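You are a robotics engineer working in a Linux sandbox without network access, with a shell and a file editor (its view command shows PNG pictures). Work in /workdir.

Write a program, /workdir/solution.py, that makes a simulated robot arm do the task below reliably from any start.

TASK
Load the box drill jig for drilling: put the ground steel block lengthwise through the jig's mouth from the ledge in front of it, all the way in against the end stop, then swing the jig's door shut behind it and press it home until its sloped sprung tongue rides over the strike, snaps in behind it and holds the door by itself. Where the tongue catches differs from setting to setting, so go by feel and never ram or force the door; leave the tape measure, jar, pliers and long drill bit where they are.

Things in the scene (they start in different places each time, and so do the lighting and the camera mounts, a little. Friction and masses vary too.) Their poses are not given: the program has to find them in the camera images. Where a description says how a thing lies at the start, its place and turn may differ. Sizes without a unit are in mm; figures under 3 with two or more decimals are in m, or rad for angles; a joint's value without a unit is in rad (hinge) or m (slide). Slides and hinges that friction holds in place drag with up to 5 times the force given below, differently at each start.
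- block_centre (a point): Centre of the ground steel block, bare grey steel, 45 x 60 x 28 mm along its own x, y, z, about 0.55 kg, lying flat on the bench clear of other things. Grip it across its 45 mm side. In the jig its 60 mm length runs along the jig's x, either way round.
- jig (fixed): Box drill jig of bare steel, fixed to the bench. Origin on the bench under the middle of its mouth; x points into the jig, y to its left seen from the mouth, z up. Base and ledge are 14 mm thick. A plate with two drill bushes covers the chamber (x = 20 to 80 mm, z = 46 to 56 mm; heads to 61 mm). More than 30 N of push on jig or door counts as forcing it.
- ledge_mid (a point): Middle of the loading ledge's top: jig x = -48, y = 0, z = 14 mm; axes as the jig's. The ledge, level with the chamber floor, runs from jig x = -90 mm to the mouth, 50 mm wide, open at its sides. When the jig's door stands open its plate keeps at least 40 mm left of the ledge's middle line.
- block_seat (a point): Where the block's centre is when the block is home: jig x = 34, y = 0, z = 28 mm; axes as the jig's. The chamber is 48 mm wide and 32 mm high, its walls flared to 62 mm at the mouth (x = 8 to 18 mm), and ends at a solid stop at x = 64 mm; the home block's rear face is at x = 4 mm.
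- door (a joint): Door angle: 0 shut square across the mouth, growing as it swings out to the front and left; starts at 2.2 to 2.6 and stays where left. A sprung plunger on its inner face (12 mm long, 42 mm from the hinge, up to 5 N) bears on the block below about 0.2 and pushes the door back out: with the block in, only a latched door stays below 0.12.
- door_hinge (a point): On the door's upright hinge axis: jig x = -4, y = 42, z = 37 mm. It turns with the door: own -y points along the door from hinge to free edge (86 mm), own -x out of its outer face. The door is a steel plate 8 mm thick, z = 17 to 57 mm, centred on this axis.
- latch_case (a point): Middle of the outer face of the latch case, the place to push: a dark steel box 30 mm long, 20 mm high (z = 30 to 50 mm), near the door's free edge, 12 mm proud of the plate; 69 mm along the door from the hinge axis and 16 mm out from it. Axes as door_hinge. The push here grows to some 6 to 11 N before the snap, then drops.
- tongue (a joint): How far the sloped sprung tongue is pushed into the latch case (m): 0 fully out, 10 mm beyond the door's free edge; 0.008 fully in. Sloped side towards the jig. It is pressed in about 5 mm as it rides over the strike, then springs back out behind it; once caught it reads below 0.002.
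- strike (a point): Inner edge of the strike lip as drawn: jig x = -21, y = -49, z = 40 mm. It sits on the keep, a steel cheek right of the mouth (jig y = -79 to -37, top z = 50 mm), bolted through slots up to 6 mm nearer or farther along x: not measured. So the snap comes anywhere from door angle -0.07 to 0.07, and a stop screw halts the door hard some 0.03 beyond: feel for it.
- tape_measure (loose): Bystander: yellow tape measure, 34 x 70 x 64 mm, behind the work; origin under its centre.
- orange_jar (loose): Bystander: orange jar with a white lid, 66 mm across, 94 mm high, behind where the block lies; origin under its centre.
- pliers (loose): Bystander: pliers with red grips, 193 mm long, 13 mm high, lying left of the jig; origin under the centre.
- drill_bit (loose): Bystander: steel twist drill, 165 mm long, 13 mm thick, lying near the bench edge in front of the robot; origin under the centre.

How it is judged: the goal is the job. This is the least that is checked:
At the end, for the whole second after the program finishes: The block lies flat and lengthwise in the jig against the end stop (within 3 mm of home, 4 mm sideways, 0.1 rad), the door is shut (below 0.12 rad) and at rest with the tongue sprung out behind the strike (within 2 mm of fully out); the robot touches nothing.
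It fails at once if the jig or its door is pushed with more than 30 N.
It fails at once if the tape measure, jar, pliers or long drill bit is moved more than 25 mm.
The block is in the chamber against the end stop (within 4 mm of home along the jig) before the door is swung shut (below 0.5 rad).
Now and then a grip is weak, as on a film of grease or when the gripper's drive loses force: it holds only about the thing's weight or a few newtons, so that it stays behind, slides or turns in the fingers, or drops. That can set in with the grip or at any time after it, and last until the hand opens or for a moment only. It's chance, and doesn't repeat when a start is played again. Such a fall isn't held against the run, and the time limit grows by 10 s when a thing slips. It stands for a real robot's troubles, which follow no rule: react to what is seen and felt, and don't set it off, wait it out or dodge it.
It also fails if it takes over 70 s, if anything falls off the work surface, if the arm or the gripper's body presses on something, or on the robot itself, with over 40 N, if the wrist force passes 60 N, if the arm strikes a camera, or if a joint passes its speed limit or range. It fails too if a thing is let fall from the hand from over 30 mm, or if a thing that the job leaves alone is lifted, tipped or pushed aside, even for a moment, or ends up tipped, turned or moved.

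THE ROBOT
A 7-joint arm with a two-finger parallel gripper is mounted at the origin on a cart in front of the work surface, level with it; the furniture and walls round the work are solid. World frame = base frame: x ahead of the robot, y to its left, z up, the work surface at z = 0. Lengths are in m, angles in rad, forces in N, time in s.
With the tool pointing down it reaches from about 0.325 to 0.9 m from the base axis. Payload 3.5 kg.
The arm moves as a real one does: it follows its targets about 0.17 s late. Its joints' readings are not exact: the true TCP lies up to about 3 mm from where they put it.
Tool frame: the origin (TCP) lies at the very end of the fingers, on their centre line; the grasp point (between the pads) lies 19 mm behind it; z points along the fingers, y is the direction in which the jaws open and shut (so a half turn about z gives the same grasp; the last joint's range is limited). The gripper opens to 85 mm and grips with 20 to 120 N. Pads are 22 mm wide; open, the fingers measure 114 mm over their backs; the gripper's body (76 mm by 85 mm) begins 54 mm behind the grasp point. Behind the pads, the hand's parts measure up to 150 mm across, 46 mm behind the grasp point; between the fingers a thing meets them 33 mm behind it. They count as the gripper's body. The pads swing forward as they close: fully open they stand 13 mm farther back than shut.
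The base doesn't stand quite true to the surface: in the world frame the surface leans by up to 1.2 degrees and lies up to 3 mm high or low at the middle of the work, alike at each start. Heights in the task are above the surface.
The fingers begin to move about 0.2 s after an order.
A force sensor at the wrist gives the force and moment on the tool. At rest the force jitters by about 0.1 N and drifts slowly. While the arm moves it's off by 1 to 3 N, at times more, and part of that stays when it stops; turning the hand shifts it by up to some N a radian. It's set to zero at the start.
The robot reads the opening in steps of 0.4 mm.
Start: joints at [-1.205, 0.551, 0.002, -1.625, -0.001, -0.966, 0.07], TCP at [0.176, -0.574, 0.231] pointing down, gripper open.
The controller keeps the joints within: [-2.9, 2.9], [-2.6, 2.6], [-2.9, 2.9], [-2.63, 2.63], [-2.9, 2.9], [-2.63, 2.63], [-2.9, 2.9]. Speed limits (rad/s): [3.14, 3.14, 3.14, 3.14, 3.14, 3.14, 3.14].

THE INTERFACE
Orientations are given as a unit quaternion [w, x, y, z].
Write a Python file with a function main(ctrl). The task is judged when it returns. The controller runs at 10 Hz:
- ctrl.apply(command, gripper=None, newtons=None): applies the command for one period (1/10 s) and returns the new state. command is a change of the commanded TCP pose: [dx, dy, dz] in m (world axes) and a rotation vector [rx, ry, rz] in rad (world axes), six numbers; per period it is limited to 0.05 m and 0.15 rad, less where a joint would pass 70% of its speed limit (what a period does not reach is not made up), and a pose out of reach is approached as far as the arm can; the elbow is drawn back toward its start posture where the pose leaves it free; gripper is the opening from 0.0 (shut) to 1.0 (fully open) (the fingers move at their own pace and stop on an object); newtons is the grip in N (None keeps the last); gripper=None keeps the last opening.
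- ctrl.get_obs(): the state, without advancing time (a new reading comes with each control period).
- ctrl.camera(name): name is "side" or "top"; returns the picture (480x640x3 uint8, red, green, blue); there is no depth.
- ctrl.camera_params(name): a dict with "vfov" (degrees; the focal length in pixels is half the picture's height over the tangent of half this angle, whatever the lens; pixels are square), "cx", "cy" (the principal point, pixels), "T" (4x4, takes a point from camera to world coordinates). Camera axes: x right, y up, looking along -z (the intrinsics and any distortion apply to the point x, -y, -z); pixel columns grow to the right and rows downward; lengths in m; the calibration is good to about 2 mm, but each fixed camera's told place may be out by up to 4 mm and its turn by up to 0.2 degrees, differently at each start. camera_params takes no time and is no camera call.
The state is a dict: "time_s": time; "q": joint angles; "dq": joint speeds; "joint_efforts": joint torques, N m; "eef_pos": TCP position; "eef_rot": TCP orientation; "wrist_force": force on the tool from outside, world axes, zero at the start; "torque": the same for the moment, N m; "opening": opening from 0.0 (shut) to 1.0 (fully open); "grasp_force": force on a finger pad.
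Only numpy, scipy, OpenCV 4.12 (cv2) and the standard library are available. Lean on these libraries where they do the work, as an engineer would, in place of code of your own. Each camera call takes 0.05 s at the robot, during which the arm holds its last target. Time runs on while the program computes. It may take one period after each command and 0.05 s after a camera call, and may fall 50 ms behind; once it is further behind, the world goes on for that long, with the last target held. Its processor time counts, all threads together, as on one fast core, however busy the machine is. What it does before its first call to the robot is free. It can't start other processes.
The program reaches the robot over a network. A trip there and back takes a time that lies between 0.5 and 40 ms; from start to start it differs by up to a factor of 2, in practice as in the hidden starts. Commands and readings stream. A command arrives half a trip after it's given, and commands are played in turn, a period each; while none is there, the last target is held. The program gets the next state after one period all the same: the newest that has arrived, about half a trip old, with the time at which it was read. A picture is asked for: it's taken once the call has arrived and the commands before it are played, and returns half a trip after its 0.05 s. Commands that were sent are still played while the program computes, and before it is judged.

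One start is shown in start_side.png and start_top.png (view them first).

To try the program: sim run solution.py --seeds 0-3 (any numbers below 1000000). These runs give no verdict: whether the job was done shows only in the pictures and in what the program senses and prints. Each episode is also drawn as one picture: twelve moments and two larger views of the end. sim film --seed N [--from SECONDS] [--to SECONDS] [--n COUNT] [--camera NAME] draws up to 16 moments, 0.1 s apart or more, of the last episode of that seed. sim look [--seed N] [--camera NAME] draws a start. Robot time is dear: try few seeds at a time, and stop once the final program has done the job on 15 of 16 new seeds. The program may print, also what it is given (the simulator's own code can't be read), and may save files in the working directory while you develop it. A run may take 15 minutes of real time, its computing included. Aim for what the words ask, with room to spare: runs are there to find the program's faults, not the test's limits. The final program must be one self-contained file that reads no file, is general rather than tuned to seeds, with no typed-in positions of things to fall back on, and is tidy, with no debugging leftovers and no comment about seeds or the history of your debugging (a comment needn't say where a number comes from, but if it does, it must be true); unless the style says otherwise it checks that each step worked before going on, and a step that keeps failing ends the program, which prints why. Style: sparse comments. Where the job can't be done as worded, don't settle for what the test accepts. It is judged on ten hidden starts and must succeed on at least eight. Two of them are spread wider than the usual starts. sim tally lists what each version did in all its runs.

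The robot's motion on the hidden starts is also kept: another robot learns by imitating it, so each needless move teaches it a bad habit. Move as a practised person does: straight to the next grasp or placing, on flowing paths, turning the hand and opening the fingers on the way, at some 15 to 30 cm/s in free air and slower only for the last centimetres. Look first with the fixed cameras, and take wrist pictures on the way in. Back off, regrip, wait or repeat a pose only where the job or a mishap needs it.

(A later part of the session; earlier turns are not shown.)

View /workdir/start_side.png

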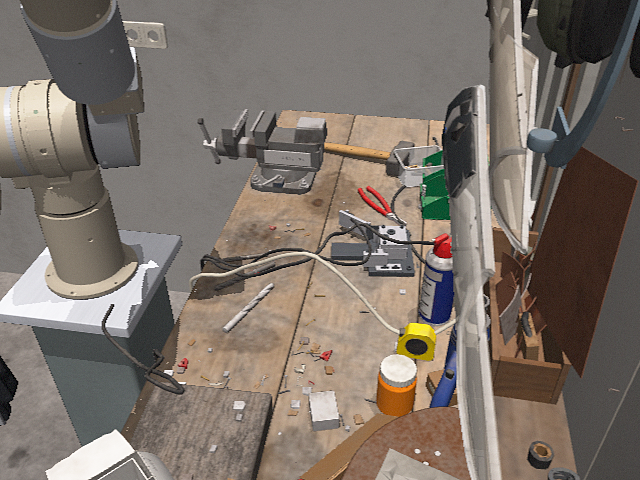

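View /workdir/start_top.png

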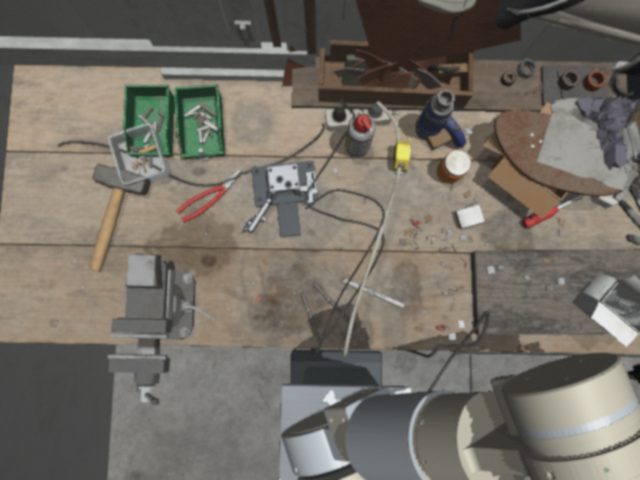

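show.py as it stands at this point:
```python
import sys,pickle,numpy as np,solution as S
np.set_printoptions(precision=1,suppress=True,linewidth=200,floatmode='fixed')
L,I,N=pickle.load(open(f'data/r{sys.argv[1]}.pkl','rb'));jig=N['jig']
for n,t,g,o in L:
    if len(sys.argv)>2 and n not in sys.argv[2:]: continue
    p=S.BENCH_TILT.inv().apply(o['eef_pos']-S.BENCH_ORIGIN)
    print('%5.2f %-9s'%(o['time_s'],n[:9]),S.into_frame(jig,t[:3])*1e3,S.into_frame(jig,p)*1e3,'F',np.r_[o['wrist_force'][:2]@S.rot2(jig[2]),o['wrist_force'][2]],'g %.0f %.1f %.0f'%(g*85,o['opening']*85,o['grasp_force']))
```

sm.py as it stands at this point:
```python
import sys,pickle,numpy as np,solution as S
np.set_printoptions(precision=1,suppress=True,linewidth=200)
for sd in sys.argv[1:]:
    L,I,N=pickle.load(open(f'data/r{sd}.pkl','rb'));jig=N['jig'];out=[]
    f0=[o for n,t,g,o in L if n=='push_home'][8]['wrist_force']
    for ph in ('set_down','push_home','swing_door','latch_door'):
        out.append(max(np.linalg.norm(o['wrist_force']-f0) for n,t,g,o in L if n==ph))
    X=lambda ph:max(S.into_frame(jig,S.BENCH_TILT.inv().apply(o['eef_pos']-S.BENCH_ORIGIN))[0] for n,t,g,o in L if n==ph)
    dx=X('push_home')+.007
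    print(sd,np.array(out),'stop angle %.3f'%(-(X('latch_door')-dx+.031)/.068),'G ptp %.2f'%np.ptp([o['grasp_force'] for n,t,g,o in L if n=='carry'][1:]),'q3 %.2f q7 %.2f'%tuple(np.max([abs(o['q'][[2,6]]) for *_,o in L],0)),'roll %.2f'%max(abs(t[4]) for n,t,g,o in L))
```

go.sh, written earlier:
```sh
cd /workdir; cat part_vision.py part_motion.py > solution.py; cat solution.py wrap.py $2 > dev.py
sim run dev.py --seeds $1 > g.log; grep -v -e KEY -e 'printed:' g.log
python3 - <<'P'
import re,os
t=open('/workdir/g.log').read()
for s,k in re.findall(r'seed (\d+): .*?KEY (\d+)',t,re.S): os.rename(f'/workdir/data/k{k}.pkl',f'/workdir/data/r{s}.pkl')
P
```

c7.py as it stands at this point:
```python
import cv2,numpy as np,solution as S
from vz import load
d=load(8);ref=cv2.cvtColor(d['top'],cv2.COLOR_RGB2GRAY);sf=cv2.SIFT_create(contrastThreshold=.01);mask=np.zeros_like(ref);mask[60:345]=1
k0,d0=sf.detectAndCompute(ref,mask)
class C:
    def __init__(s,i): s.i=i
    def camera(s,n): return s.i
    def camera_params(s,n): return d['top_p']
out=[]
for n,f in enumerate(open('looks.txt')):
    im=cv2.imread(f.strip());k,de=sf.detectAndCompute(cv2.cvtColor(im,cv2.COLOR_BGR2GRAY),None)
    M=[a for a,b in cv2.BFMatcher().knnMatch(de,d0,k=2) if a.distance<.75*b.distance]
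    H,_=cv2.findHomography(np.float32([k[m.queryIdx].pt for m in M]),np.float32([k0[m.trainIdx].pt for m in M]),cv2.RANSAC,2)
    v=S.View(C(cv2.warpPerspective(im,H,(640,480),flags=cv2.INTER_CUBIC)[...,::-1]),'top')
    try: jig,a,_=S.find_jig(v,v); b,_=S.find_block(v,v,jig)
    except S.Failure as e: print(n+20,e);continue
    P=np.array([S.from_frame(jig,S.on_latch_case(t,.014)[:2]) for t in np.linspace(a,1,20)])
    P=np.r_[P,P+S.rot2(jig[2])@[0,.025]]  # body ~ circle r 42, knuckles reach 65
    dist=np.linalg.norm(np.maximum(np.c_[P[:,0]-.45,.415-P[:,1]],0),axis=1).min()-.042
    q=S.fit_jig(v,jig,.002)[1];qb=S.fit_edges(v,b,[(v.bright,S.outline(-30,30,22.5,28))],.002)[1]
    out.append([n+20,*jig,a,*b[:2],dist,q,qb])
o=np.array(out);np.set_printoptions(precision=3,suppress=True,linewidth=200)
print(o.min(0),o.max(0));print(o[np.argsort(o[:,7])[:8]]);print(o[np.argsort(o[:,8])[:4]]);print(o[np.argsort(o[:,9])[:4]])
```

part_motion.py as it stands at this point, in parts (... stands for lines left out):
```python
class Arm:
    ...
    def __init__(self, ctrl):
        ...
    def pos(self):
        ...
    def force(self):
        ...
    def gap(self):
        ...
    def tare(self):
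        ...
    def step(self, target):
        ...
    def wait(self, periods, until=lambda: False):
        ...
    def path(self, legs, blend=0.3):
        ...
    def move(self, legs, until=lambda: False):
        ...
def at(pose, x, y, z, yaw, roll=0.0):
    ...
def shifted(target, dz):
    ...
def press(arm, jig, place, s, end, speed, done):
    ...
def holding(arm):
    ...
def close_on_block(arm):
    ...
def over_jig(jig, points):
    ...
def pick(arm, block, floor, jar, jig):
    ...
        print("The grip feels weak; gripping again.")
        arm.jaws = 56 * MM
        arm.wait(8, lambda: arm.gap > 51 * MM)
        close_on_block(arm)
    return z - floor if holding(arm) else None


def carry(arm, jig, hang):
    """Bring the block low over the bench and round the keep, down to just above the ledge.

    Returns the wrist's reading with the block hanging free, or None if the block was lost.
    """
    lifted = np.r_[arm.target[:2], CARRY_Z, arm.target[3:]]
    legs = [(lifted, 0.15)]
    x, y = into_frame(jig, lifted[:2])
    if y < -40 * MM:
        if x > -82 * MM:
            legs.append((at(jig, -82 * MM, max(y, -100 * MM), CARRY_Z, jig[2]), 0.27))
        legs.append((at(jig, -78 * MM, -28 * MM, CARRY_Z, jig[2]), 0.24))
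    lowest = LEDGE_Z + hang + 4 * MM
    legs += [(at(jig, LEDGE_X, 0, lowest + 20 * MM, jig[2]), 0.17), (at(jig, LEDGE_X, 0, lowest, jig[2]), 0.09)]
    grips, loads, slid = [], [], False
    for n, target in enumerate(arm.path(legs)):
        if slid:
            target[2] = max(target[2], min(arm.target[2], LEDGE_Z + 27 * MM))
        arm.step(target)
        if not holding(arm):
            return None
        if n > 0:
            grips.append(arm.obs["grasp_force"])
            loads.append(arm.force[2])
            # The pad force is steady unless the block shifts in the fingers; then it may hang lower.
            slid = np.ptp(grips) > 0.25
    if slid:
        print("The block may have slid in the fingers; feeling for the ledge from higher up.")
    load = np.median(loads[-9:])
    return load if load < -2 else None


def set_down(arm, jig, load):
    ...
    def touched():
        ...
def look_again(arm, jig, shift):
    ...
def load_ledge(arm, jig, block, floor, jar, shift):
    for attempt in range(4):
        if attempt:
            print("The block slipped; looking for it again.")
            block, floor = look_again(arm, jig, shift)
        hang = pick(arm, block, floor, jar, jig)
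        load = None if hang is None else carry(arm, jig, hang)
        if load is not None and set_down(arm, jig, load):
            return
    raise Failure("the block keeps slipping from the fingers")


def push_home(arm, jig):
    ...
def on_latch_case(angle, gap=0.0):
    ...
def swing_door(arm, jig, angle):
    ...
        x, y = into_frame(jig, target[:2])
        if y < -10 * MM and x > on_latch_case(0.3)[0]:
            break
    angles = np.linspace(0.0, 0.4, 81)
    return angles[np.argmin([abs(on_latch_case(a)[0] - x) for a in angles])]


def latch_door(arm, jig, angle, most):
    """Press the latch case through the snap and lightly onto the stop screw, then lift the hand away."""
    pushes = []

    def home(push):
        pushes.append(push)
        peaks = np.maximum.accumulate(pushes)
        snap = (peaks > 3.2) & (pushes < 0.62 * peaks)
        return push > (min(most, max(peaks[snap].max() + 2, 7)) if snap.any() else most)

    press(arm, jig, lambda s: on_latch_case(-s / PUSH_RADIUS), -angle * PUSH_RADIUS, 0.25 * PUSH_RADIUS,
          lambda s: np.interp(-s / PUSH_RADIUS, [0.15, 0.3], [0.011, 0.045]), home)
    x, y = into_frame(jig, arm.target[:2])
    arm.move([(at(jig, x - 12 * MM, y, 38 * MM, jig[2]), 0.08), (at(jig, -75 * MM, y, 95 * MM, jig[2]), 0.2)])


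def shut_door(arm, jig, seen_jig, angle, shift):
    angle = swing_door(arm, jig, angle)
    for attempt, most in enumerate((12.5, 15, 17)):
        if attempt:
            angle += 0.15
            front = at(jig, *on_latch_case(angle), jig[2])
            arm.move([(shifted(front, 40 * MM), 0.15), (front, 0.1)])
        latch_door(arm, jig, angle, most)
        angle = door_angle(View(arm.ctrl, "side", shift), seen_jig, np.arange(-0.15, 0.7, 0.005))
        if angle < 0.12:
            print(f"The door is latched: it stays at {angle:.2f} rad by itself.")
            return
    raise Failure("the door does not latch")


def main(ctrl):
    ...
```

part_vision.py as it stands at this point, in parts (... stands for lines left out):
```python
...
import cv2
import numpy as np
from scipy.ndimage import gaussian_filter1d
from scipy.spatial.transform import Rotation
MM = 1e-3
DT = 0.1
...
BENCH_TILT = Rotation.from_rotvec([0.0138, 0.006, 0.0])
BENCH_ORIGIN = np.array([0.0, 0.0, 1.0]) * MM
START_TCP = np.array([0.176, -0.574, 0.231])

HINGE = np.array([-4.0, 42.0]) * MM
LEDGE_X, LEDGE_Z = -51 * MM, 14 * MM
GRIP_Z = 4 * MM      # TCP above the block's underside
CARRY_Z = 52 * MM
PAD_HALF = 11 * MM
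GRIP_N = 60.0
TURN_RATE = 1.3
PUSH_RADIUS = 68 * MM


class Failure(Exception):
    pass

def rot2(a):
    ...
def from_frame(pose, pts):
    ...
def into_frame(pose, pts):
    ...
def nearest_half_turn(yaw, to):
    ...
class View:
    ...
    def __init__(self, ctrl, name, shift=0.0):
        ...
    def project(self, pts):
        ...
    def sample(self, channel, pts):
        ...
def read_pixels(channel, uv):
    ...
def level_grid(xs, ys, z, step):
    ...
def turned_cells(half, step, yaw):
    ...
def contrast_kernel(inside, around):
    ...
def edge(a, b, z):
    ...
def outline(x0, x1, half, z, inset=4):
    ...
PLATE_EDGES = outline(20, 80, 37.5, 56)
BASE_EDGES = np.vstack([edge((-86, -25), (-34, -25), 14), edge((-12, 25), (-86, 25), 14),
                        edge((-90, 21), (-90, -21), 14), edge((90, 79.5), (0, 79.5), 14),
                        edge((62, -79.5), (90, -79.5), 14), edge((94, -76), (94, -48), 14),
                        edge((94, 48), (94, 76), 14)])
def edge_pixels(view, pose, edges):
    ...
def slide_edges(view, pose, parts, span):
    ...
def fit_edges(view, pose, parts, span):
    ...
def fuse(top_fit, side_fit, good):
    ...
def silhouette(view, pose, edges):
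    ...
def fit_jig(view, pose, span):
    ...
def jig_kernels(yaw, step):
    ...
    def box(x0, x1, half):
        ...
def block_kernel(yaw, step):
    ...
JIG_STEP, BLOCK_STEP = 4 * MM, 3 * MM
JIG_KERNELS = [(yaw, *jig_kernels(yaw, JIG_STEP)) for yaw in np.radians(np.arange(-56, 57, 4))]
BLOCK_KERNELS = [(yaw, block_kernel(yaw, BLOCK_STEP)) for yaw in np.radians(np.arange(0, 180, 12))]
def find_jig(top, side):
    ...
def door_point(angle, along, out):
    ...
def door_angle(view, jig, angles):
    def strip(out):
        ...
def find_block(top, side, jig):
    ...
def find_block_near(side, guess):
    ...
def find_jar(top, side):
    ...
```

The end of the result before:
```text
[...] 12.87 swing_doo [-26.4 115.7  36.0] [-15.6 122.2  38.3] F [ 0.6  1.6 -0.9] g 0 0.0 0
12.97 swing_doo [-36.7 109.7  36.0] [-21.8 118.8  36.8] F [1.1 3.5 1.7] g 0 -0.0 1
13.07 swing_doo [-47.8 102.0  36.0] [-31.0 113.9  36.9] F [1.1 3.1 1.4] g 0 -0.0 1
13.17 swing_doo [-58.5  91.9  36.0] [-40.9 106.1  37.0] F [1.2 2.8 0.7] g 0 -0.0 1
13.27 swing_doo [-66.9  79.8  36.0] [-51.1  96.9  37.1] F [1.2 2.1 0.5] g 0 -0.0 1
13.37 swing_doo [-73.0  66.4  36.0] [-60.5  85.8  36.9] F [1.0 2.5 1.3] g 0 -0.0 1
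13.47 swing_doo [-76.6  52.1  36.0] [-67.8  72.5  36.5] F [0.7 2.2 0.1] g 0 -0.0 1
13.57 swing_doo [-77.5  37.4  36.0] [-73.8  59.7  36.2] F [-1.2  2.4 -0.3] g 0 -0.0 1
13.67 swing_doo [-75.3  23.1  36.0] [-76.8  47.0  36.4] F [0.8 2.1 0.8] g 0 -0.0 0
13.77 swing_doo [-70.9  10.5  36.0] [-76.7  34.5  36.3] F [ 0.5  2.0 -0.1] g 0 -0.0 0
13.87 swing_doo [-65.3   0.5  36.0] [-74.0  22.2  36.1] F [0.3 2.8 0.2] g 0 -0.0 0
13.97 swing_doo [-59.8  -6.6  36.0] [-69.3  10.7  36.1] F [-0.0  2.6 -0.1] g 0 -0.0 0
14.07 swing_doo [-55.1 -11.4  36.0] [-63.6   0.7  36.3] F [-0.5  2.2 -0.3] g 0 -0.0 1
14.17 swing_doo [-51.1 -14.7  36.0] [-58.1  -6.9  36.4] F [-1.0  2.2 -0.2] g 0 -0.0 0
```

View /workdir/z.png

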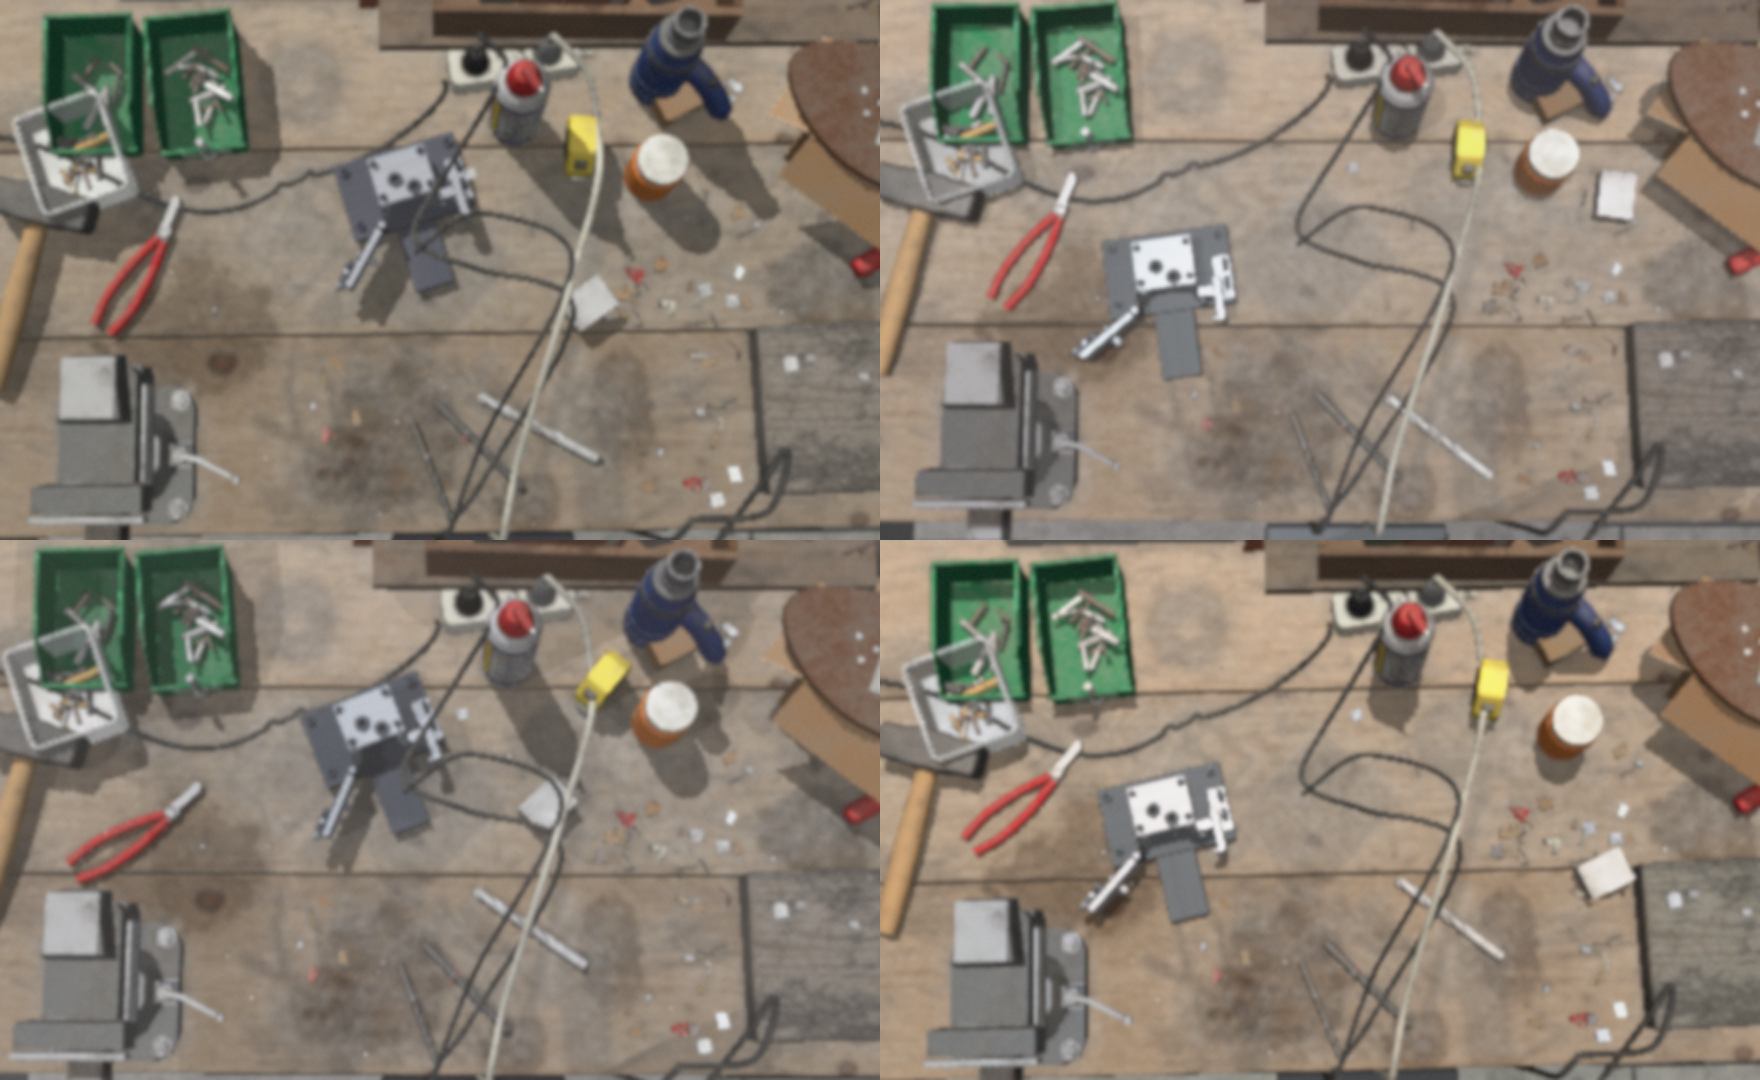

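```bash
cd /workdir; sim tally | tail -2; python3 - <<'E'
s=open('c7.py').read()
s=s.replace("    out.append([n+20,*jig,a,*b[:2],dist,q,qb])","""    w=cv2.warpPerspective(im,H,(640,480)).astype(np.float32);ye=((w[...,1]>.8*w[...,2])&(w[...,0]<.6*w[...,1])&(w[...,1]>100)&(w[...,2]>.9*w[...,1])).astype(np.float32)
    g=S.level_grid((.5,.85),(-.4,.1),.055,.003);m=cv2.GaussianBlur(v.sample(ye,g),(0,0),5);tape=g[np.unravel_index(m.argmax(),m.shape)]
    r=np.hypot(*S.turned_cells(15,.003,0));g[...,2]=.094;m=cv2.filter2D(v.sample(v.bright,g),-1,S.contrast_kernel(r<33,r<42));m[np.linalg.norm(g[...,:2]-b[:2],axis=2)<.05]=0;jar=g[np.unravel_index(m.argmax(),m.shape)]
    e=S.from_frame(jig,[-.082,-.1]);seg=np.linspace(b[:2],e,50)
    out.append([n+20,*b[:2],*tape[:2],*jar[:2],*[np.linalg.norm(p[:2]-b[:2]) for p in(tape,jar)],*[np.linalg.norm(p[:2]-seg,axis=1).min() for p in(tape,jar)]])""")
s=s[:s.index("print(o.min")]+"print(o.min(0),o.max(0))\nfor k in (7,8,9,10): print(o[np.argsort(o[:,k])[:6]])\nprint(o[np.argsort(o[:,2])[:5]])"
open('c8.py','w').write(s)
E
python3 c8.py
```

```text
version 15, dev.py: 3 runs, on seeds 45,48,54; peak wrist force 16 N, highest fall 0 mm, largest shift of a thing to be left alone 0 mm
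The program as it stands hasn't run.
[20.     0.382 -0.361  0.701 -0.142  0.626 -0.298  0.124  0.093  0.124  0.072] [139.      0.744   0.353   0.731  -0.1     0.695  -0.172   0.457   0.55    0.319   0.282]
[[113.      0.583  -0.118   0.707  -0.13    0.674  -0.211   0.124   0.13    0.124   0.13 ]
 [ 22.      0.589  -0.166   0.71   -0.133   0.677  -0.223   0.125   0.104   0.124   0.104]
 [ 79.      0.576  -0.126   0.701  -0.1     0.68   -0.217   0.128   0.138   0.128   0.138]
 [ 66.      0.597  -0.146   0.725  -0.133   0.656  -0.217   0.129   0.093   0.129   0.093]
 [117.      0.582  -0.086   0.725  -0.103   0.659  -0.247   0.144   0.178   0.144   0.178]
 [ 61.      0.578  -0.168   0.719  -0.133   0.665  -0.295   0.145   0.154   0.142   0.154]]
[[ 66.      0.597  -0.146   0.725  -0.133   0.656  -0.217   0.129   0.093   0.129   0.093]
 [128.      0.586  -0.269   0.722  -0.136   0.677  -0.235   0.19    0.097   0.147   0.094]
 [ 28.      0.574  -0.212   0.704  -0.103   0.668  -0.19    0.17    0.097   0.152   0.097]
 [ 67.      0.577  -0.217   0.728  -0.103   0.674  -0.217   0.19    0.097   0.19    0.097]
 [ 38.      0.573  -0.276   0.722  -0.127   0.671  -0.286   0.211   0.099   0.166   0.099]
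 [ 63.      0.591  -0.217   0.713  -0.127   0.686  -0.25    0.152   0.101   0.148   0.101]]
[[ 22.      0.589  -0.166   0.71   -0.133   0.677  -0.223   0.125   0.104   0.124   0.104]
 [113.      0.583  -0.118   0.707  -0.13    0.674  -0.211   0.124   0.13    0.124   0.13 ]
 [ 79.      0.576  -0.126   0.701  -0.1     0.68   -0.217   0.128   0.138   0.128   0.138]
 [ 66.      0.597  -0.146   0.725  -0.133   0.656  -0.217   0.129   0.093   0.129   0.093]
 [ 77.      0.597  -0.261   0.71   -0.103   0.683  -0.193   0.194   0.109   0.131   0.093]
 [ 83.      0.59   -0.341   0.713  -0.118   0.695  -0.226   0.255   0.156   0.131   0.109]]
[[ 54.      0.65   -0.299   0.707  -0.109   0.686  -0.205   0.199   0.101   0.132   0.072]
 [ 53.      0.577  -0.361   0.722  -0.133   0.653  -0.289   0.27    0.105   0.165   0.082]
 [ 73.      0.572  -0.337   0.722  -0.136   0.671  -0.211   0.251   0.16    0.134   0.089]
 [ 66.      0.597  -0.146   0.725  -0.133   0.656  -0.217   0.129   0.093   0.129   0.093]
 [ 77.      0.597  -0.261   0.71   -0.103   0.683  -0.193   0.194   0.109   0.131   0.093]
 [128.      0.586  -0.269   0.722  -0.136   0.677  -0.235   0.19    0.097   0.147   0.094]]
[[ 53.      0.577  -0.361   0.722  -0.133   0.653  -0.289   0.27    0.105   0.165   0.082]
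 [ 83.      0.59   -0.341   0.713  -0.118   0.695  -0.226   0.255   0.156   0.131   0.109]
 [ 73.      0.572  -0.337   0.722  -0.136   0.671  -0.211   0.251   0.16    0.134   0.089]
 [ 68.      0.535  -0.335   0.719  -0.13    0.68   -0.211   0.276   0.191   0.191   0.149]
 [131.      0.578  -0.318   0.707  -0.115   0.671  -0.211   0.241   0.142   0.158   0.108]]
```

```bash
cd /workdir; python3 - <<'E'
m=open('part_motion.py').read()
def rep(a,b):
    global m
    assert a in m,a
    m=m.replace(a,b)
rep('''def carry(arm, jig, hang):
    """Bring the block low over the bench and round the keep, down''','''def round_the_jar(start, end, jar):
    """A leg that passes the jar on the robot's side, if the straight way comes too near it."""
    way = end[:2] - start[:2]
    line = np.r_[start[:2], np.arctan2(way[1], way[0])]
    along, aside = into_frame(line, jar[:2])
    if not (20 * MM < along < np.linalg.norm(way) and abs(aside) < 95 * MM):
        return []
    yaw = np.interp(along, [0, np.linalg.norm(way)], [start[3], end[3]])
    return [(at(line, along, aside + 105 * MM, start[2], yaw), 0.22)]


def carry(arm, jig, jar, hang):
    """Bring the block low over the bench, round the jar and the keep, down''')
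rep('''    legs = [(lifted, 0.15)]
''','''    legs = []
''')
rep('''lowest, jig[2]), 0.09)]
''','''lowest, jig[2]), 0.09)]
    legs = [(lifted, 0.15)] + round_the_jar(lifted, legs[0][0], jar) + legs
''')
rep("carry(arm, jig, hang)\n","carry(arm, jig, jar, hang)\n")
open('part_motion.py','w').write(m)
E
cat > e1.py <<'E'
ST={'n':0}
def HOOK(s,names,t,g):
    if 'carry' in names and ST['n']==0:
        ST['n']+=1; return 0.58
    if 'carry' in names and ST['n']==1:
        ST['n']+=1; return 0.58
    return g
E
bash go.sh 54; bash go.sh 53 e1.py; python3 show.py 54 carry | head -22;python3 show.py 53 | sed -n 38,72p
```

```text
seed 54: ran (18.44 s, 0.18 s of it while the program computed)
  peaks (forces smoothed over 0.04 s; joint_speed as a share of its limit): {'wrist_N': 14.75, 'joint_speed': 0.27}
    The block is against the end stop, felt at jig x = 62.2 mm.
    The door is latched: it stays at 0.05 rad by itself.
seed 54 drawn, picture: /workdir/pics/film_44_54.png
1 run
seed 53: ran (24.31 s, 0.3 s of it while the program computed)
  peaks (forces smoothed over 0.04 s; joint_speed as a share of its limit): {'wrist_N': 15.86, 'joint_speed': 0.26}
    The block slipped; looking for it again.
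    The block may have slid in the fingers; feeling for the ledge from higher up.
    The block is against the end stop, felt at jig x = 62.8 mm.
    The door is latched: it stays at 0.12 rad by itself.
seed 53 drawn, picture: /workdir/pics/film_45_53.png
1 run
 3.88 carry     [  55.4 -584.9    6.9] [  55.3 -585.7    4.9] F [1.8 0.0 0.3] g 0 43.6 66
 3.98 carry     [  55.4 -584.9   14.4] [  54.5 -584.9    4.9] F [ 2.4  0.2 -4.6] g 0 43.6 66
 4.08 carry     [  55.4 -584.9   26.5] [  53.0 -582.9    8.2] F [ 2.0  0.7 -6.7] g 0 43.6 66
 4.18 carry     [  53.8 -582.6   39.6] [  54.4 -583.8   19.2] F [ 1.4 -0.2 -4.4] g 0 43.6 66
 4.28 carry     [  48.4 -574.6   48.0] [  55.0 -583.9   33.1] F [ 3.0 -0.3 -4.4] g 0 43.6 66
 4.38 carry     [  39.1 -561.1   51.8] [  51.8 -579.1   44.4] F [ 1.4  0.5 -3.6] g 0 43.6 66
 4.48 carry     [  26.9 -543.1   52.0] [  43.8 -567.5   50.0] F [ 1.8  0.2 -4.4] g 0 43.6 66
 4.58 carry     [  16.1 -522.9   52.0] [  33.9 -552.1   52.6] F [ 2.0  0.8 -5.2] g 0 43.6 66
 4.68 carry     [   7.3 -500.3   52.0] [  22.9 -533.5   53.6] F [ 1.4 -0.4 -5.0] g 0 43.6 66
 4.78 carry     [   0.6 -475.0   52.0] [  13.4 -512.4   54.0] F [ 1.5 -0.0 -2.7] g 0 43.6 66
 4.88 carry     [  -5.2 -448.6   52.0] [   5.9 -488.7   54.3] F [ 2.5 -0.3 -4.8] g 0 43.6 66
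 4.98 carry     [ -11.0 -422.3   52.0] [  -0.2 -463.0   54.4] F [ 1.2  0.1 -5.7] g 0 43.6 66
 5.08 carry     [ -16.8 -395.9   52.0] [  -5.9 -436.8   54.5] F [ 0.7  1.2 -5.3] g 0 43.6 66
 5.18 carry     [ -22.6 -369.5   52.0] [ -11.6 -410.4   54.7] F [ 1.9  0.6 -5.6] g 0 43.6 66
 5.28 carry     [ -28.4 -343.2   52.0] [ -17.2 -384.1   54.8] F [ 2.7  0.2 -7.4] g 0 43.6 66
 5.38 carry     [ -34.2 -316.8   52.0] [ -22.9 -357.7   54.8] F [ 1.6  1.0 -4.6] g 0 43.6 66
 5.48 carry     [ -40.0 -290.4   52.0] [ -28.5 -331.3   54.9] F [ 2.2  0.2 -5.2] g 0 43.6 66
 5.58 carry     [ -45.9 -264.1   52.0] [ -34.2 -304.9   55.0] F [ 1.5  1.4 -3.1] g 0 43.6 66
 5.68 carry     [ -51.7 -237.7   52.0] [ -39.9 -278.4   55.0] F [ 3.0  1.6 -4.5] g 0 43.6 66
 5.78 carry     [ -57.5 -211.3   52.0] [ -45.6 -252.0   55.0] F [ 2.0  0.7 -5.5] g 0 43.6 66
 5.88 carry     [ -63.3 -185.0   52.0] [ -51.3 -225.5   55.1] F [ 2.6  0.3 -4.4] g 0 43.6 66
 5.98 carry     [ -69.1 -158.6   52.0] [ -57.0 -199.1   55.1] F [ 1.8  0.1 -5.0] g 0 43.6 66
 4.20 carry     [-198.2 -517.0   26.5] [-199.2 -515.0    9.4] F [-0.2 -3.1 -0.4] g 0 49.4 0
 4.30 carry     [-198.5 -514.2   39.6] [-198.5 -516.1   20.1] F [-0.4 -2.9 -0.6] g 0 49.4 0
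 4.40 carry     [-199.3 -504.6   48.0] [-198.2 -515.5   33.1] F [ 0.0 -3.6  0.6] g 0 36.0 0
 4.50 look_agai [-199.2 -505.1   51.8] [-198.0 -510.5   44.5] F [-0.6 -1.9 -0.1] g 72 21.3 0
 4.60 look_agai [-199.1 -506.5   61.7] [-197.5 -505.8   51.0] F [ 0.8 -1.7  0.6] g 72 6.1 0
 4.70 look_agai [-198.9 -508.8   77.7] [-199.4 -504.6   56.9] F [-0.1 -2.9 -0.6] g 72 19.5 0
 4.80 look_agai [-198.6 -511.6   97.4] [-199.5 -506.4   69.1] F [-1.0 -2.6 -1.3] g 72 34.2 0
 4.90 look_agai [-198.4 -513.8  112.8] [-198.2 -509.4   87.1] F [ 0.8 -1.6 -1.3] g 72 49.4 0
 5.00 look_agai [-198.3 -515.1  122.0] [-198.0 -512.8  104.5] F [-0.8 -2.1 -0.3] g 72 63.8 0
 5.10 look_agai [-198.2 -515.5  125.0] [-197.0 -514.3  116.8] F [-0.1 -2.7  1.0] g 72 72.1 0
 5.25 pick      [-198.9 -516.7  122.1] [-198.5 -515.6  123.5] F [-0.5 -2.4  0.2] g 72 72.1 0
 5.35 pick      [-199.6 -517.8  113.0] [-199.0 -516.0  123.0] F [-0.3 -2.4  0.6] g 72 72.1 0
 5.45 pick      [-200.2 -518.8   97.6] [-199.2 -517.4  117.4] F [-0.7 -1.6  0.6] g 72 72.1 0
 5.55 pick      [-200.4 -519.1   77.8] [-199.2 -518.9  105.4] F [-0.5 -1.5  0.8] g 72 72.1 0
 5.65 pick      [-200.4 -519.1   58.5] [-199.9 -518.7   87.5] F [ 0.6 -2.6 -0.1] g 72 72.1 0
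 5.75 pick      [-200.4 -519.1   42.1] [-200.3 -517.9   68.0] F [ 0.5 -3.1 -0.4] g 72 72.1 0
 5.85 pick      [-200.4 -519.1   28.8] [-200.4 -517.6   50.3] F [ 0.8 -2.8 -0.7] g 72 72.1 0
 5.95 pick      [-200.4 -519.1   18.4] [-200.3 -518.0   36.0] F [-0.0 -2.3  0.4] g 72 72.1 0
 6.05 pick      [-200.4 -519.1   10.5] [-200.3 -518.5   24.7] F [ 0.5 -1.9 -0.0] g 72 72.1 0
 6.15 pick      [-200.4 -519.1    5.7] [-200.5 -518.2   15.7] F [-0.2 -2.8  0.6] g 72 72.1 0
 6.25 pick      [-200.4 -519.1    4.0] [-200.6 -518.1    9.3] F [-0.0 -2.8  0.1] g 72 72.1 0
 6.35 close_on_ [-200.4 -519.1    4.0] [-200.4 -518.4    6.1] F [-0.3 -2.6 -0.3] g 0 72.1 0
 6.45 close_on_ [-200.4 -519.1    4.0] [-200.2 -518.8    5.2] F [-0.2 -2.4 -0.2] g 0 72.1 0
 6.55 close_on_ [-200.4 -519.1    4.0] [-200.0 -519.0    5.2] F [-0.3 -2.3  0.0] g 0 59.1 0
 6.65 close_on_ [-200.4 -519.1    4.0] [-200.2 -518.8    5.0] F [-0.2  2.6 31.9] g 0 44.3 22
 6.75 close_on_ [-200.4 -519.1    4.0] [-199.1 -519.7    5.4] F [ 1.8 -4.1  4.2] g 0 43.6 67
 6.85 carry     [-200.4 -519.1    6.9] [-199.3 -519.5    5.4] F [ 0.6 -2.8  4.2] g 0 43.6 67
 6.95 carry     [-200.4 -519.1   14.4] [-200.2 -518.5    5.4] F [ 0.4 -3.7 -2.4] g 0 43.6 66
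 7.05 carry     [-200.4 -519.1   26.5] [-201.9 -516.0    8.3] F [-0.3 -1.7 -7.5] g 0 43.6 66
 7.15 carry     [-200.5 -516.3   39.6] [-201.1 -517.3   19.1] F [-0.8 -2.8 -6.2] g 0 43.6 66
 7.25 carry     [-201.0 -506.6   48.0] [-200.4 -517.6   33.0] F [-0.7 -4.7 -4.5] g 0 43.6 66
 7.35 carry     [-201.7 -490.2   51.8] [-200.0 -512.4   44.4] F [-0.5 -4.0 -4.8] g 0 43.6 66
 7.45 carry     [-201.6 -468.4   52.0] [-201.2 -497.9   50.0] F [-0.4 -1.8 -4.1] g 0 43.6 66
 7.55 carry     [-199.2 -445.9   52.0] [-201.1 -478.7   52.1] F [-1.0 -3.1 -5.6] g 0 43.6 66
 7.65 carry     [-194.3 -423.2   52.0] [-199.4 -457.2   52.9] F [-1.5 -1.2 -4.7] g 0 43.6 66
```

```bash
cd /workdir; python3 sm.py 53 54; python3 show.py 53 latch_door; cat > c9.py <<'E'
import sys,pickle,numpy as np,cv2,solution as S
class C:
    def __init__(s,e): s.e=e
    def camera(s,n): return s.e[1]
    def camera_params(s,n): return s.e[2]
R=[]
for sd in sys.argv[1:]:
    L,I,N=pickle.load(open(f'data/r{sd}.pkl','rb'))
    V=[S.View(C(e),e[0]) for e in I[:2]];jig,_,sh=S.find_jig(*V)
    v=S.View(C(I[-1]),'side',sh);a=S.door_angle(v,jig,np.arange(-.15,.7,.005))
    c=v.project(S.from_frame(jig,[0,0,.05])).astype(int);im=cv2.resize(I[-1][1][c[1]-25:c[1]+25,c[0]-25:c[0]+25],(450,450),interpolation=cv2.INTER_CUBIC)
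    for r in np.arange(0,.087,.005): cv2.circle(im,tuple(((v.project(S.from_frame(jig,np.r_[S.door_point(a,r,0),.057]))-c+25.5)*9).astype(int)),2,(255,0,0),-1)
    R.append(im);print(sd,a)
cv2.imwrite('z.png',np.vstack([np.hstack(R[:4]),np.hstack(R[4:])])[...,::-1])
E
python3 c9.py 53 54 28 3 45 48 22 29
```

View /workdir/z.png

```text
53 [ 9.1 16.   6.1 10.4] stop angle 0.028 G ptp 66.88 q3 0.46 q7 1.58 roll 0.00
54 [ 6.4 14.8  5.3 10.8] stop angle 0.032 G ptp 0.14 q3 0.35 q7 0.33 roll 0.35
20.75 latch_doo [-46.5 -17.9  36.0] [-51.9 -12.9  36.1] F [-0.5 -1.1 -0.1] g 0 -0.0 0
20.85 latch_doo [-44.3 -19.3  36.0] [-48.4 -15.6  36.2] F [-0.8 -1.0 -0.6] g 0 -0.0 0
20.95 latch_doo [-42.8 -20.2  36.0] [-45.7 -17.6  36.2] F [-0.8 -1.4 -0.2] g 0 -0.0 0
21.05 latch_doo [-41.7 -20.8  36.0] [-44.0 -18.7  36.2] F [-1.7 -0.4  0.3] g 0 -0.0 0
21.15 latch_doo [-40.5 -21.4  36.0] [-42.6 -19.5  36.2] F [-1.6 -0.4 -0.2] g 0 -0.0 1
21.25 latch_doo [-39.4 -21.9  36.0] [-42.2 -19.8  36.1] F [-4.0  1.2  1.5] g 0 -0.0 2
21.35 latch_doo [-38.2 -22.3  36.0] [-40.8 -20.3  36.1] F [-4.1  2.1  1.5] g 0 -0.0 2
21.45 latch_doo [-37.0 -22.6  36.0] [-38.9 -21.2  36.1] F [-2.0  0.2 -0.7] g 0 -0.0 1
21.55 latch_doo [-35.8 -23.1  36.0] [-37.3 -22.1  36.3] F [-2.8  0.3 -0.4] g 0 -0.0 1
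21.65 latch_doo [-34.6 -23.5  36.0] [-35.9 -22.8  36.4] F [-2.3 -0.3  0.3] g 0 -0.0 1
21.75 latch_doo [-33.4 -24.0  36.0] [-35.1 -23.1  36.4] F [-2.3 -0.3  0.2] g 0 -0.0 1
21.85 latch_doo [-32.2 -24.5  36.0] [-34.1 -23.5  36.4] F [-3.8  0.2  1.2] g 0 -0.0 1
21.95 latch_doo [-31.2 -24.9  36.0] [-34.1 -23.6  36.2] F [-6.2  1.3  3.7] g 0 -0.0 3
22.05 latch_doo [-30.3 -25.1  36.1] [-34.1 -23.8  36.1] F [-8.0  2.6  5.2] g 0 -0.0 4
22.15 latch_doo [-35.1 -23.8  36.1] [-34.1 -23.9  36.0] F [-8.7  2.5  5.6] g 0 -0.0 4
22.25 latch_doo [-36.6 -23.8  36.3] [-34.1 -24.0  35.8] F [-5.1  0.5  2.6] g 0 -0.0 2
22.35 latch_doo [-40.6 -23.8  37.8] [-34.5 -24.0  35.9] F [-1.3 -1.3 -0.9] g 0 -0.0 0
22.45 latch_doo [-47.4 -23.8  44.5] [-37.6 -24.0  37.2] F [-0.2 -1.3  0.2] g 0 -0.0 0
22.55 latch_doo [-56.1 -23.8  56.5] [-43.7 -24.0  41.7] F [ 0.1 -1.2 -1.1] g 0 0.0 0
22.65 latch_doo [-64.9 -23.8  72.9] [-51.2 -23.8  51.3] F [-0.2 -2.0 -0.7] g 0 0.0 0
22.75 latch_doo [-71.5 -23.8  85.8] [-59.3 -23.8  65.7] F [-0.9 -2.8  0.6] g 0 0.0 0
22.85 latch_doo [-75.2 -23.8  93.1] [-65.8 -23.7  80.2] F [-0.0 -1.7  0.5] g 0 0.0 0
22.95 latch_doo [-76.2 -23.8  95.0] [-70.6 -23.6  90.1] F [-0.8 -2.2  0.5] g 0 0.0 0
53 0.11500000000000024
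54 0.04500000000000018
28 0.08500000000000021
3 0.08000000000000021
45 -0.029999999999999888
48 -0.014999999999999875
22 0.02500000000000016
29 0.03500000000000017
```

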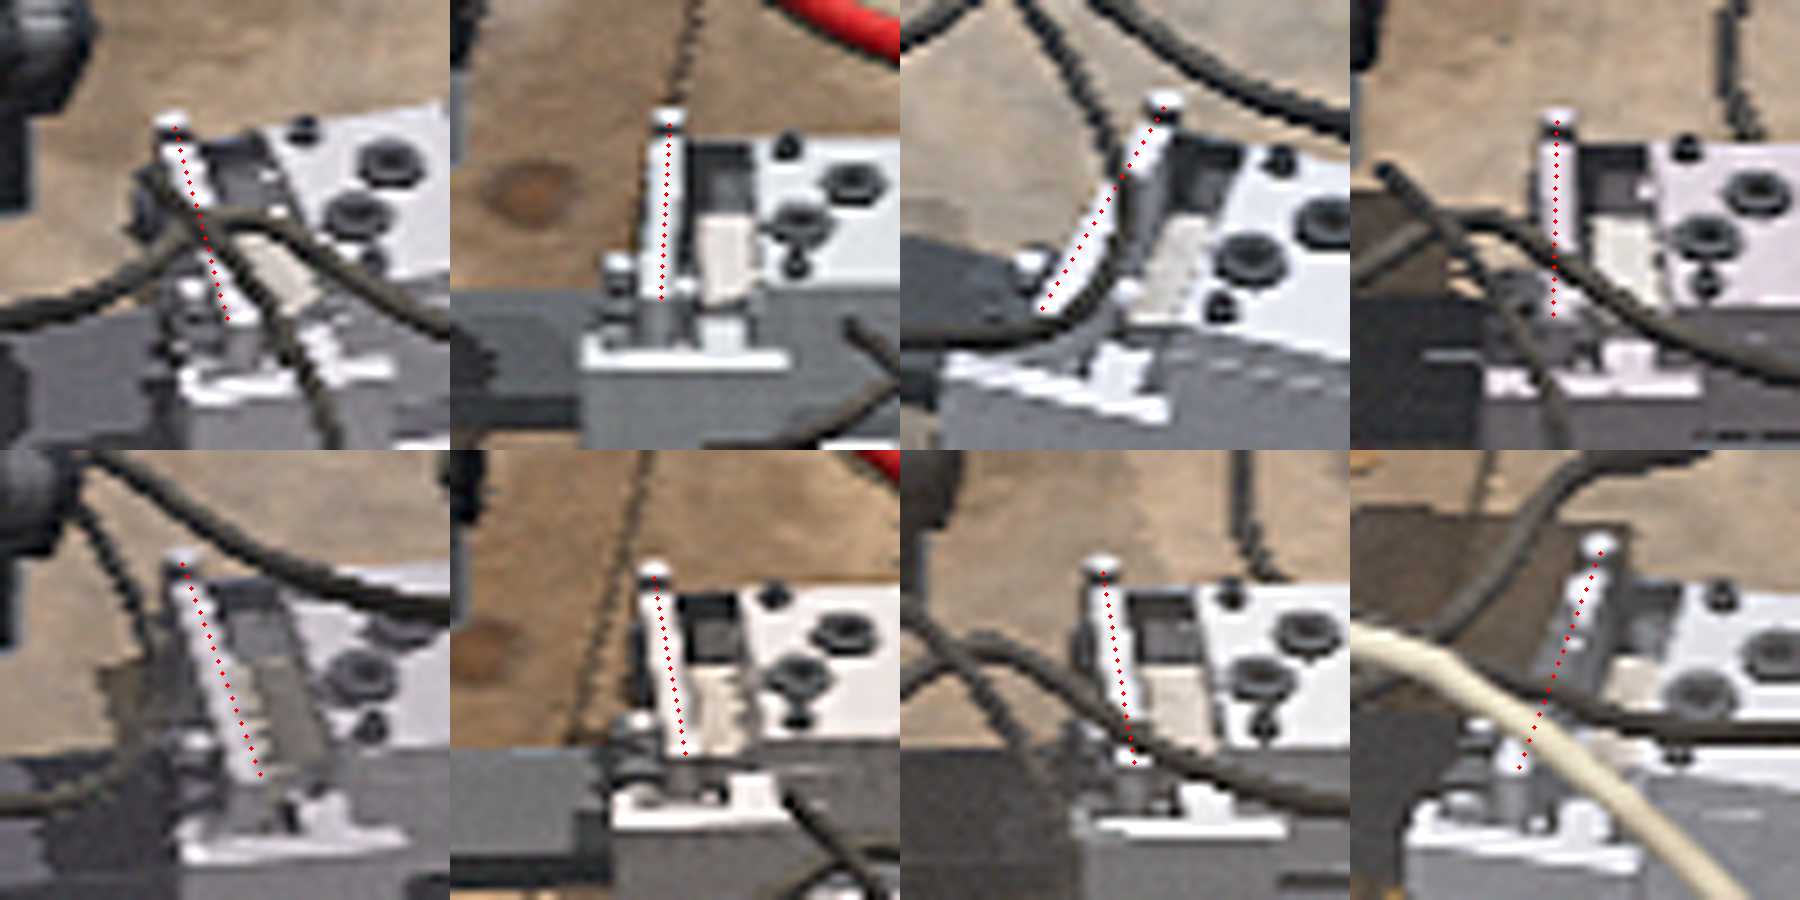

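```bash
cd /workdir; python3 - <<'E'
import pickle,glob,numpy as np
for f in sorted(glob.glob('data/r*.pkl')):
    L,I,N=pickle.load(open(f,'rb'));k=max(i for i in range(1,len(L)) if L[i][0]=='carry' and L[i-1][0]!='carry')
    f0=[o for n,t,g,o in L[:k] if n=='pick' and g>0][-1]['wrist_force'][2]
    C=[o for n,t,g,o in L[k:] if n=='carry'];G=np.array([o['grasp_force'] for o in C]);F=np.array([o['wrist_force'][2]-f0 for o in C])
    print(f,'F1 %.1f'%F[1],'dG %.2f'%(G[1]-G[2]),'adj %.2f'%(G[1]-.14*max(F[1]+5.4,0)-G[2]),'ptp %.2f'%np.ptp(G[2:]))
m=open('part_motion.py').read()
def rep(a,b):
    global m
    assert a in m,a
    m=m.replace(a,b)
a=m.index("        if n > 0:\n");b=m.index("    if slid:\n        print")
m=m[:a]+'''        # Once the block hangs free the pad force is steady, unless it slides; then it may hang lower.
        grips.append(arm.obs["grasp_force"])
        loads.append(arm.force[2])
        if len(grips) > 2:
            at_lift_off = grips[1] - 0.14 * max(loads[1] + BLOCK_WEIGHT, 0.0)
            slid = np.ptp(grips[2:]) > 0.28 or at_lift_off - grips[2] > 0.4
'''+m[b:]
rep("for n, target in enumerate(arm.path(legs)):","for target in arm.path(legs):")
a=m.index("def latch_door");b=m.index("    press(arm, jig, lambda s: on_latch_case")
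m=m[:a]+'''def snap_force(pushes):
    """The push from which the force fell away as the tongue snapped in, or 0 if it has not."""
    peaks = np.maximum.accumulate(pushes)
    return peaks[(peaks > 3.2) & (pushes < 0.62 * peaks)].max(initial=0.0)


def latch_door(arm, jig, angle, most):
    """Press through the snap and lightly onto the stop screw, then lift away. True if a snap was felt."""
    pushes = []

    def home(push):
        pushes.append(push)
        snap = snap_force(pushes)
        return push > (np.clip(snap + 2, 7, most) if snap else most)

'''+m[b:]
rep("95 * MM, jig[2]), 0.2)])\n","95 * MM, jig[2]), 0.2)])\n    return snap_force(pushes) > 0\n")
rep("        latch_door(arm, jig, angle, most)\n","        snapped = latch_door(arm, jig, angle, most)\n")
rep("if angle < 0.12:","if angle < (0.135 if snapped else 0.115):")
rep('''print(f"The door is latched: it stays at {angle:.2f} rad by itself.")
            return
''','''print(f"The door is latched: seen to stay at {angle:.2f} rad, snap {'felt' if snapped else 'faint'}.")
            return
        print(f"The door came back open to {angle:.2f} rad.")
''')
rep("def shut_door(arm, jig, seen_jig, angle, shift):\n",'def shut_door(arm, jig, seen_jig, angle, shift):\n    """Shut the door, and see that it stays shut against the plunger with the hand away."""\n')
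open('part_motion.py','w').write(m)
s=open('part_vision.py').read()
s=s.replace("GRIP_N = 60.0","GRIP_N = 60.0\nBLOCK_WEIGHT = 5.4")
open('part_vision.py','w').write(s)
E
cat > e1.py <<'E'
_ld=latch_door
def latch_door(arm,jig,angle,most):
    if most>13: return _ld(arm,jig,angle,most)
    press(arm, jig, lambda s: on_latch_case(-s / PUSH_RADIUS), -angle * PUSH_RADIUS, -0.13 * PUSH_RADIUS, lambda s: 0.02, lambda p: False)
    arm.wait(2); x, y = into_frame(jig, arm.target[:2])
    arm.move([(at(jig, x - 12 * MM, y, 38 * MM, jig[2]), 0.08), (at(jig, -75 * MM, y, 95 * MM, jig[2]), 0.2)])
    return False
E
bash go.sh 8 e1.py
```

```text
data/r0.pkl F1 -6.2 dG 0.08 adj 0.08 ptp 0.01
data/r1.pkl F1 -5.8 dG 0.10 adj 0.10 ptp 0.06
data/r10.pkl F1 -7.2 dG 0.06 adj 0.06 ptp 0.07
data/r11.pkl F1 -6.3 dG -0.02 adj -0.02 ptp 0.09
data/r2.pkl F1 -7.5 dG 0.00 adj 0.00 ptp 0.05
data/r22.pkl F1 -5.2 dG 0.04 adj 0.00 ptp 0.12
data/r23.pkl F1 -5.4 dG 0.13 adj 0.12 ptp 0.12
data/r28.pkl F1 -5.0 dG 0.22 adj 0.17 ptp 0.10
data/r29.pkl F1 -5.7 dG 0.01 adj 0.01 ptp 0.10
data/r3.pkl F1 -6.4 dG -0.00 adj -0.00 ptp 0.05
data/r39.pkl F1 -5.6 dG -0.00 adj -0.00 ptp 0.05
data/r4.pkl F1 -4.6 dG -0.00 adj -0.12 ptp 0.04
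data/r45.pkl F1 -5.3 dG 0.07 adj 0.05 ptp 0.12
data/r48.pkl F1 -6.2 dG 0.09 adj 0.09 ptp 0.08
data/r5.pkl F1 -5.3 dG 0.06 adj 0.05 ptp 0.06
data/r53.pkl F1 -2.5 dG 0.28 adj -0.13 ptp 0.10
data/r54.pkl F1 -4.1 dG 0.13 adj -0.05 ptp 0.07
data/r6.pkl F1 -3.8 dG 0.02 adj -0.20 ptp 0.12
data/r7.pkl F1 -5.5 dG 0.00 adj 0.00 ptp 0.12
data/r8.pkl F1 -4.9 dG 0.01 adj -0.06 ptp 0.04
data/r9.pkl F1 -6.3 dG 0.00 adj 0.00 ptp 0.08
seed 8: ran (16.94 s, 0.19 s of it while the program computed)
  peaks (forces smoothed over 0.04 s; joint_speed as a share of its limit): {'wrist_N': 14.53, 'joint_speed': 0.23}
    The block is against the end stop, felt at jig x = 63.9 mm.
    The door is latched: seen to stay at 0.10 rad, snap faint.
seed 8 drawn, picture: /workdir/pics/film_46_8.png
1 run
```

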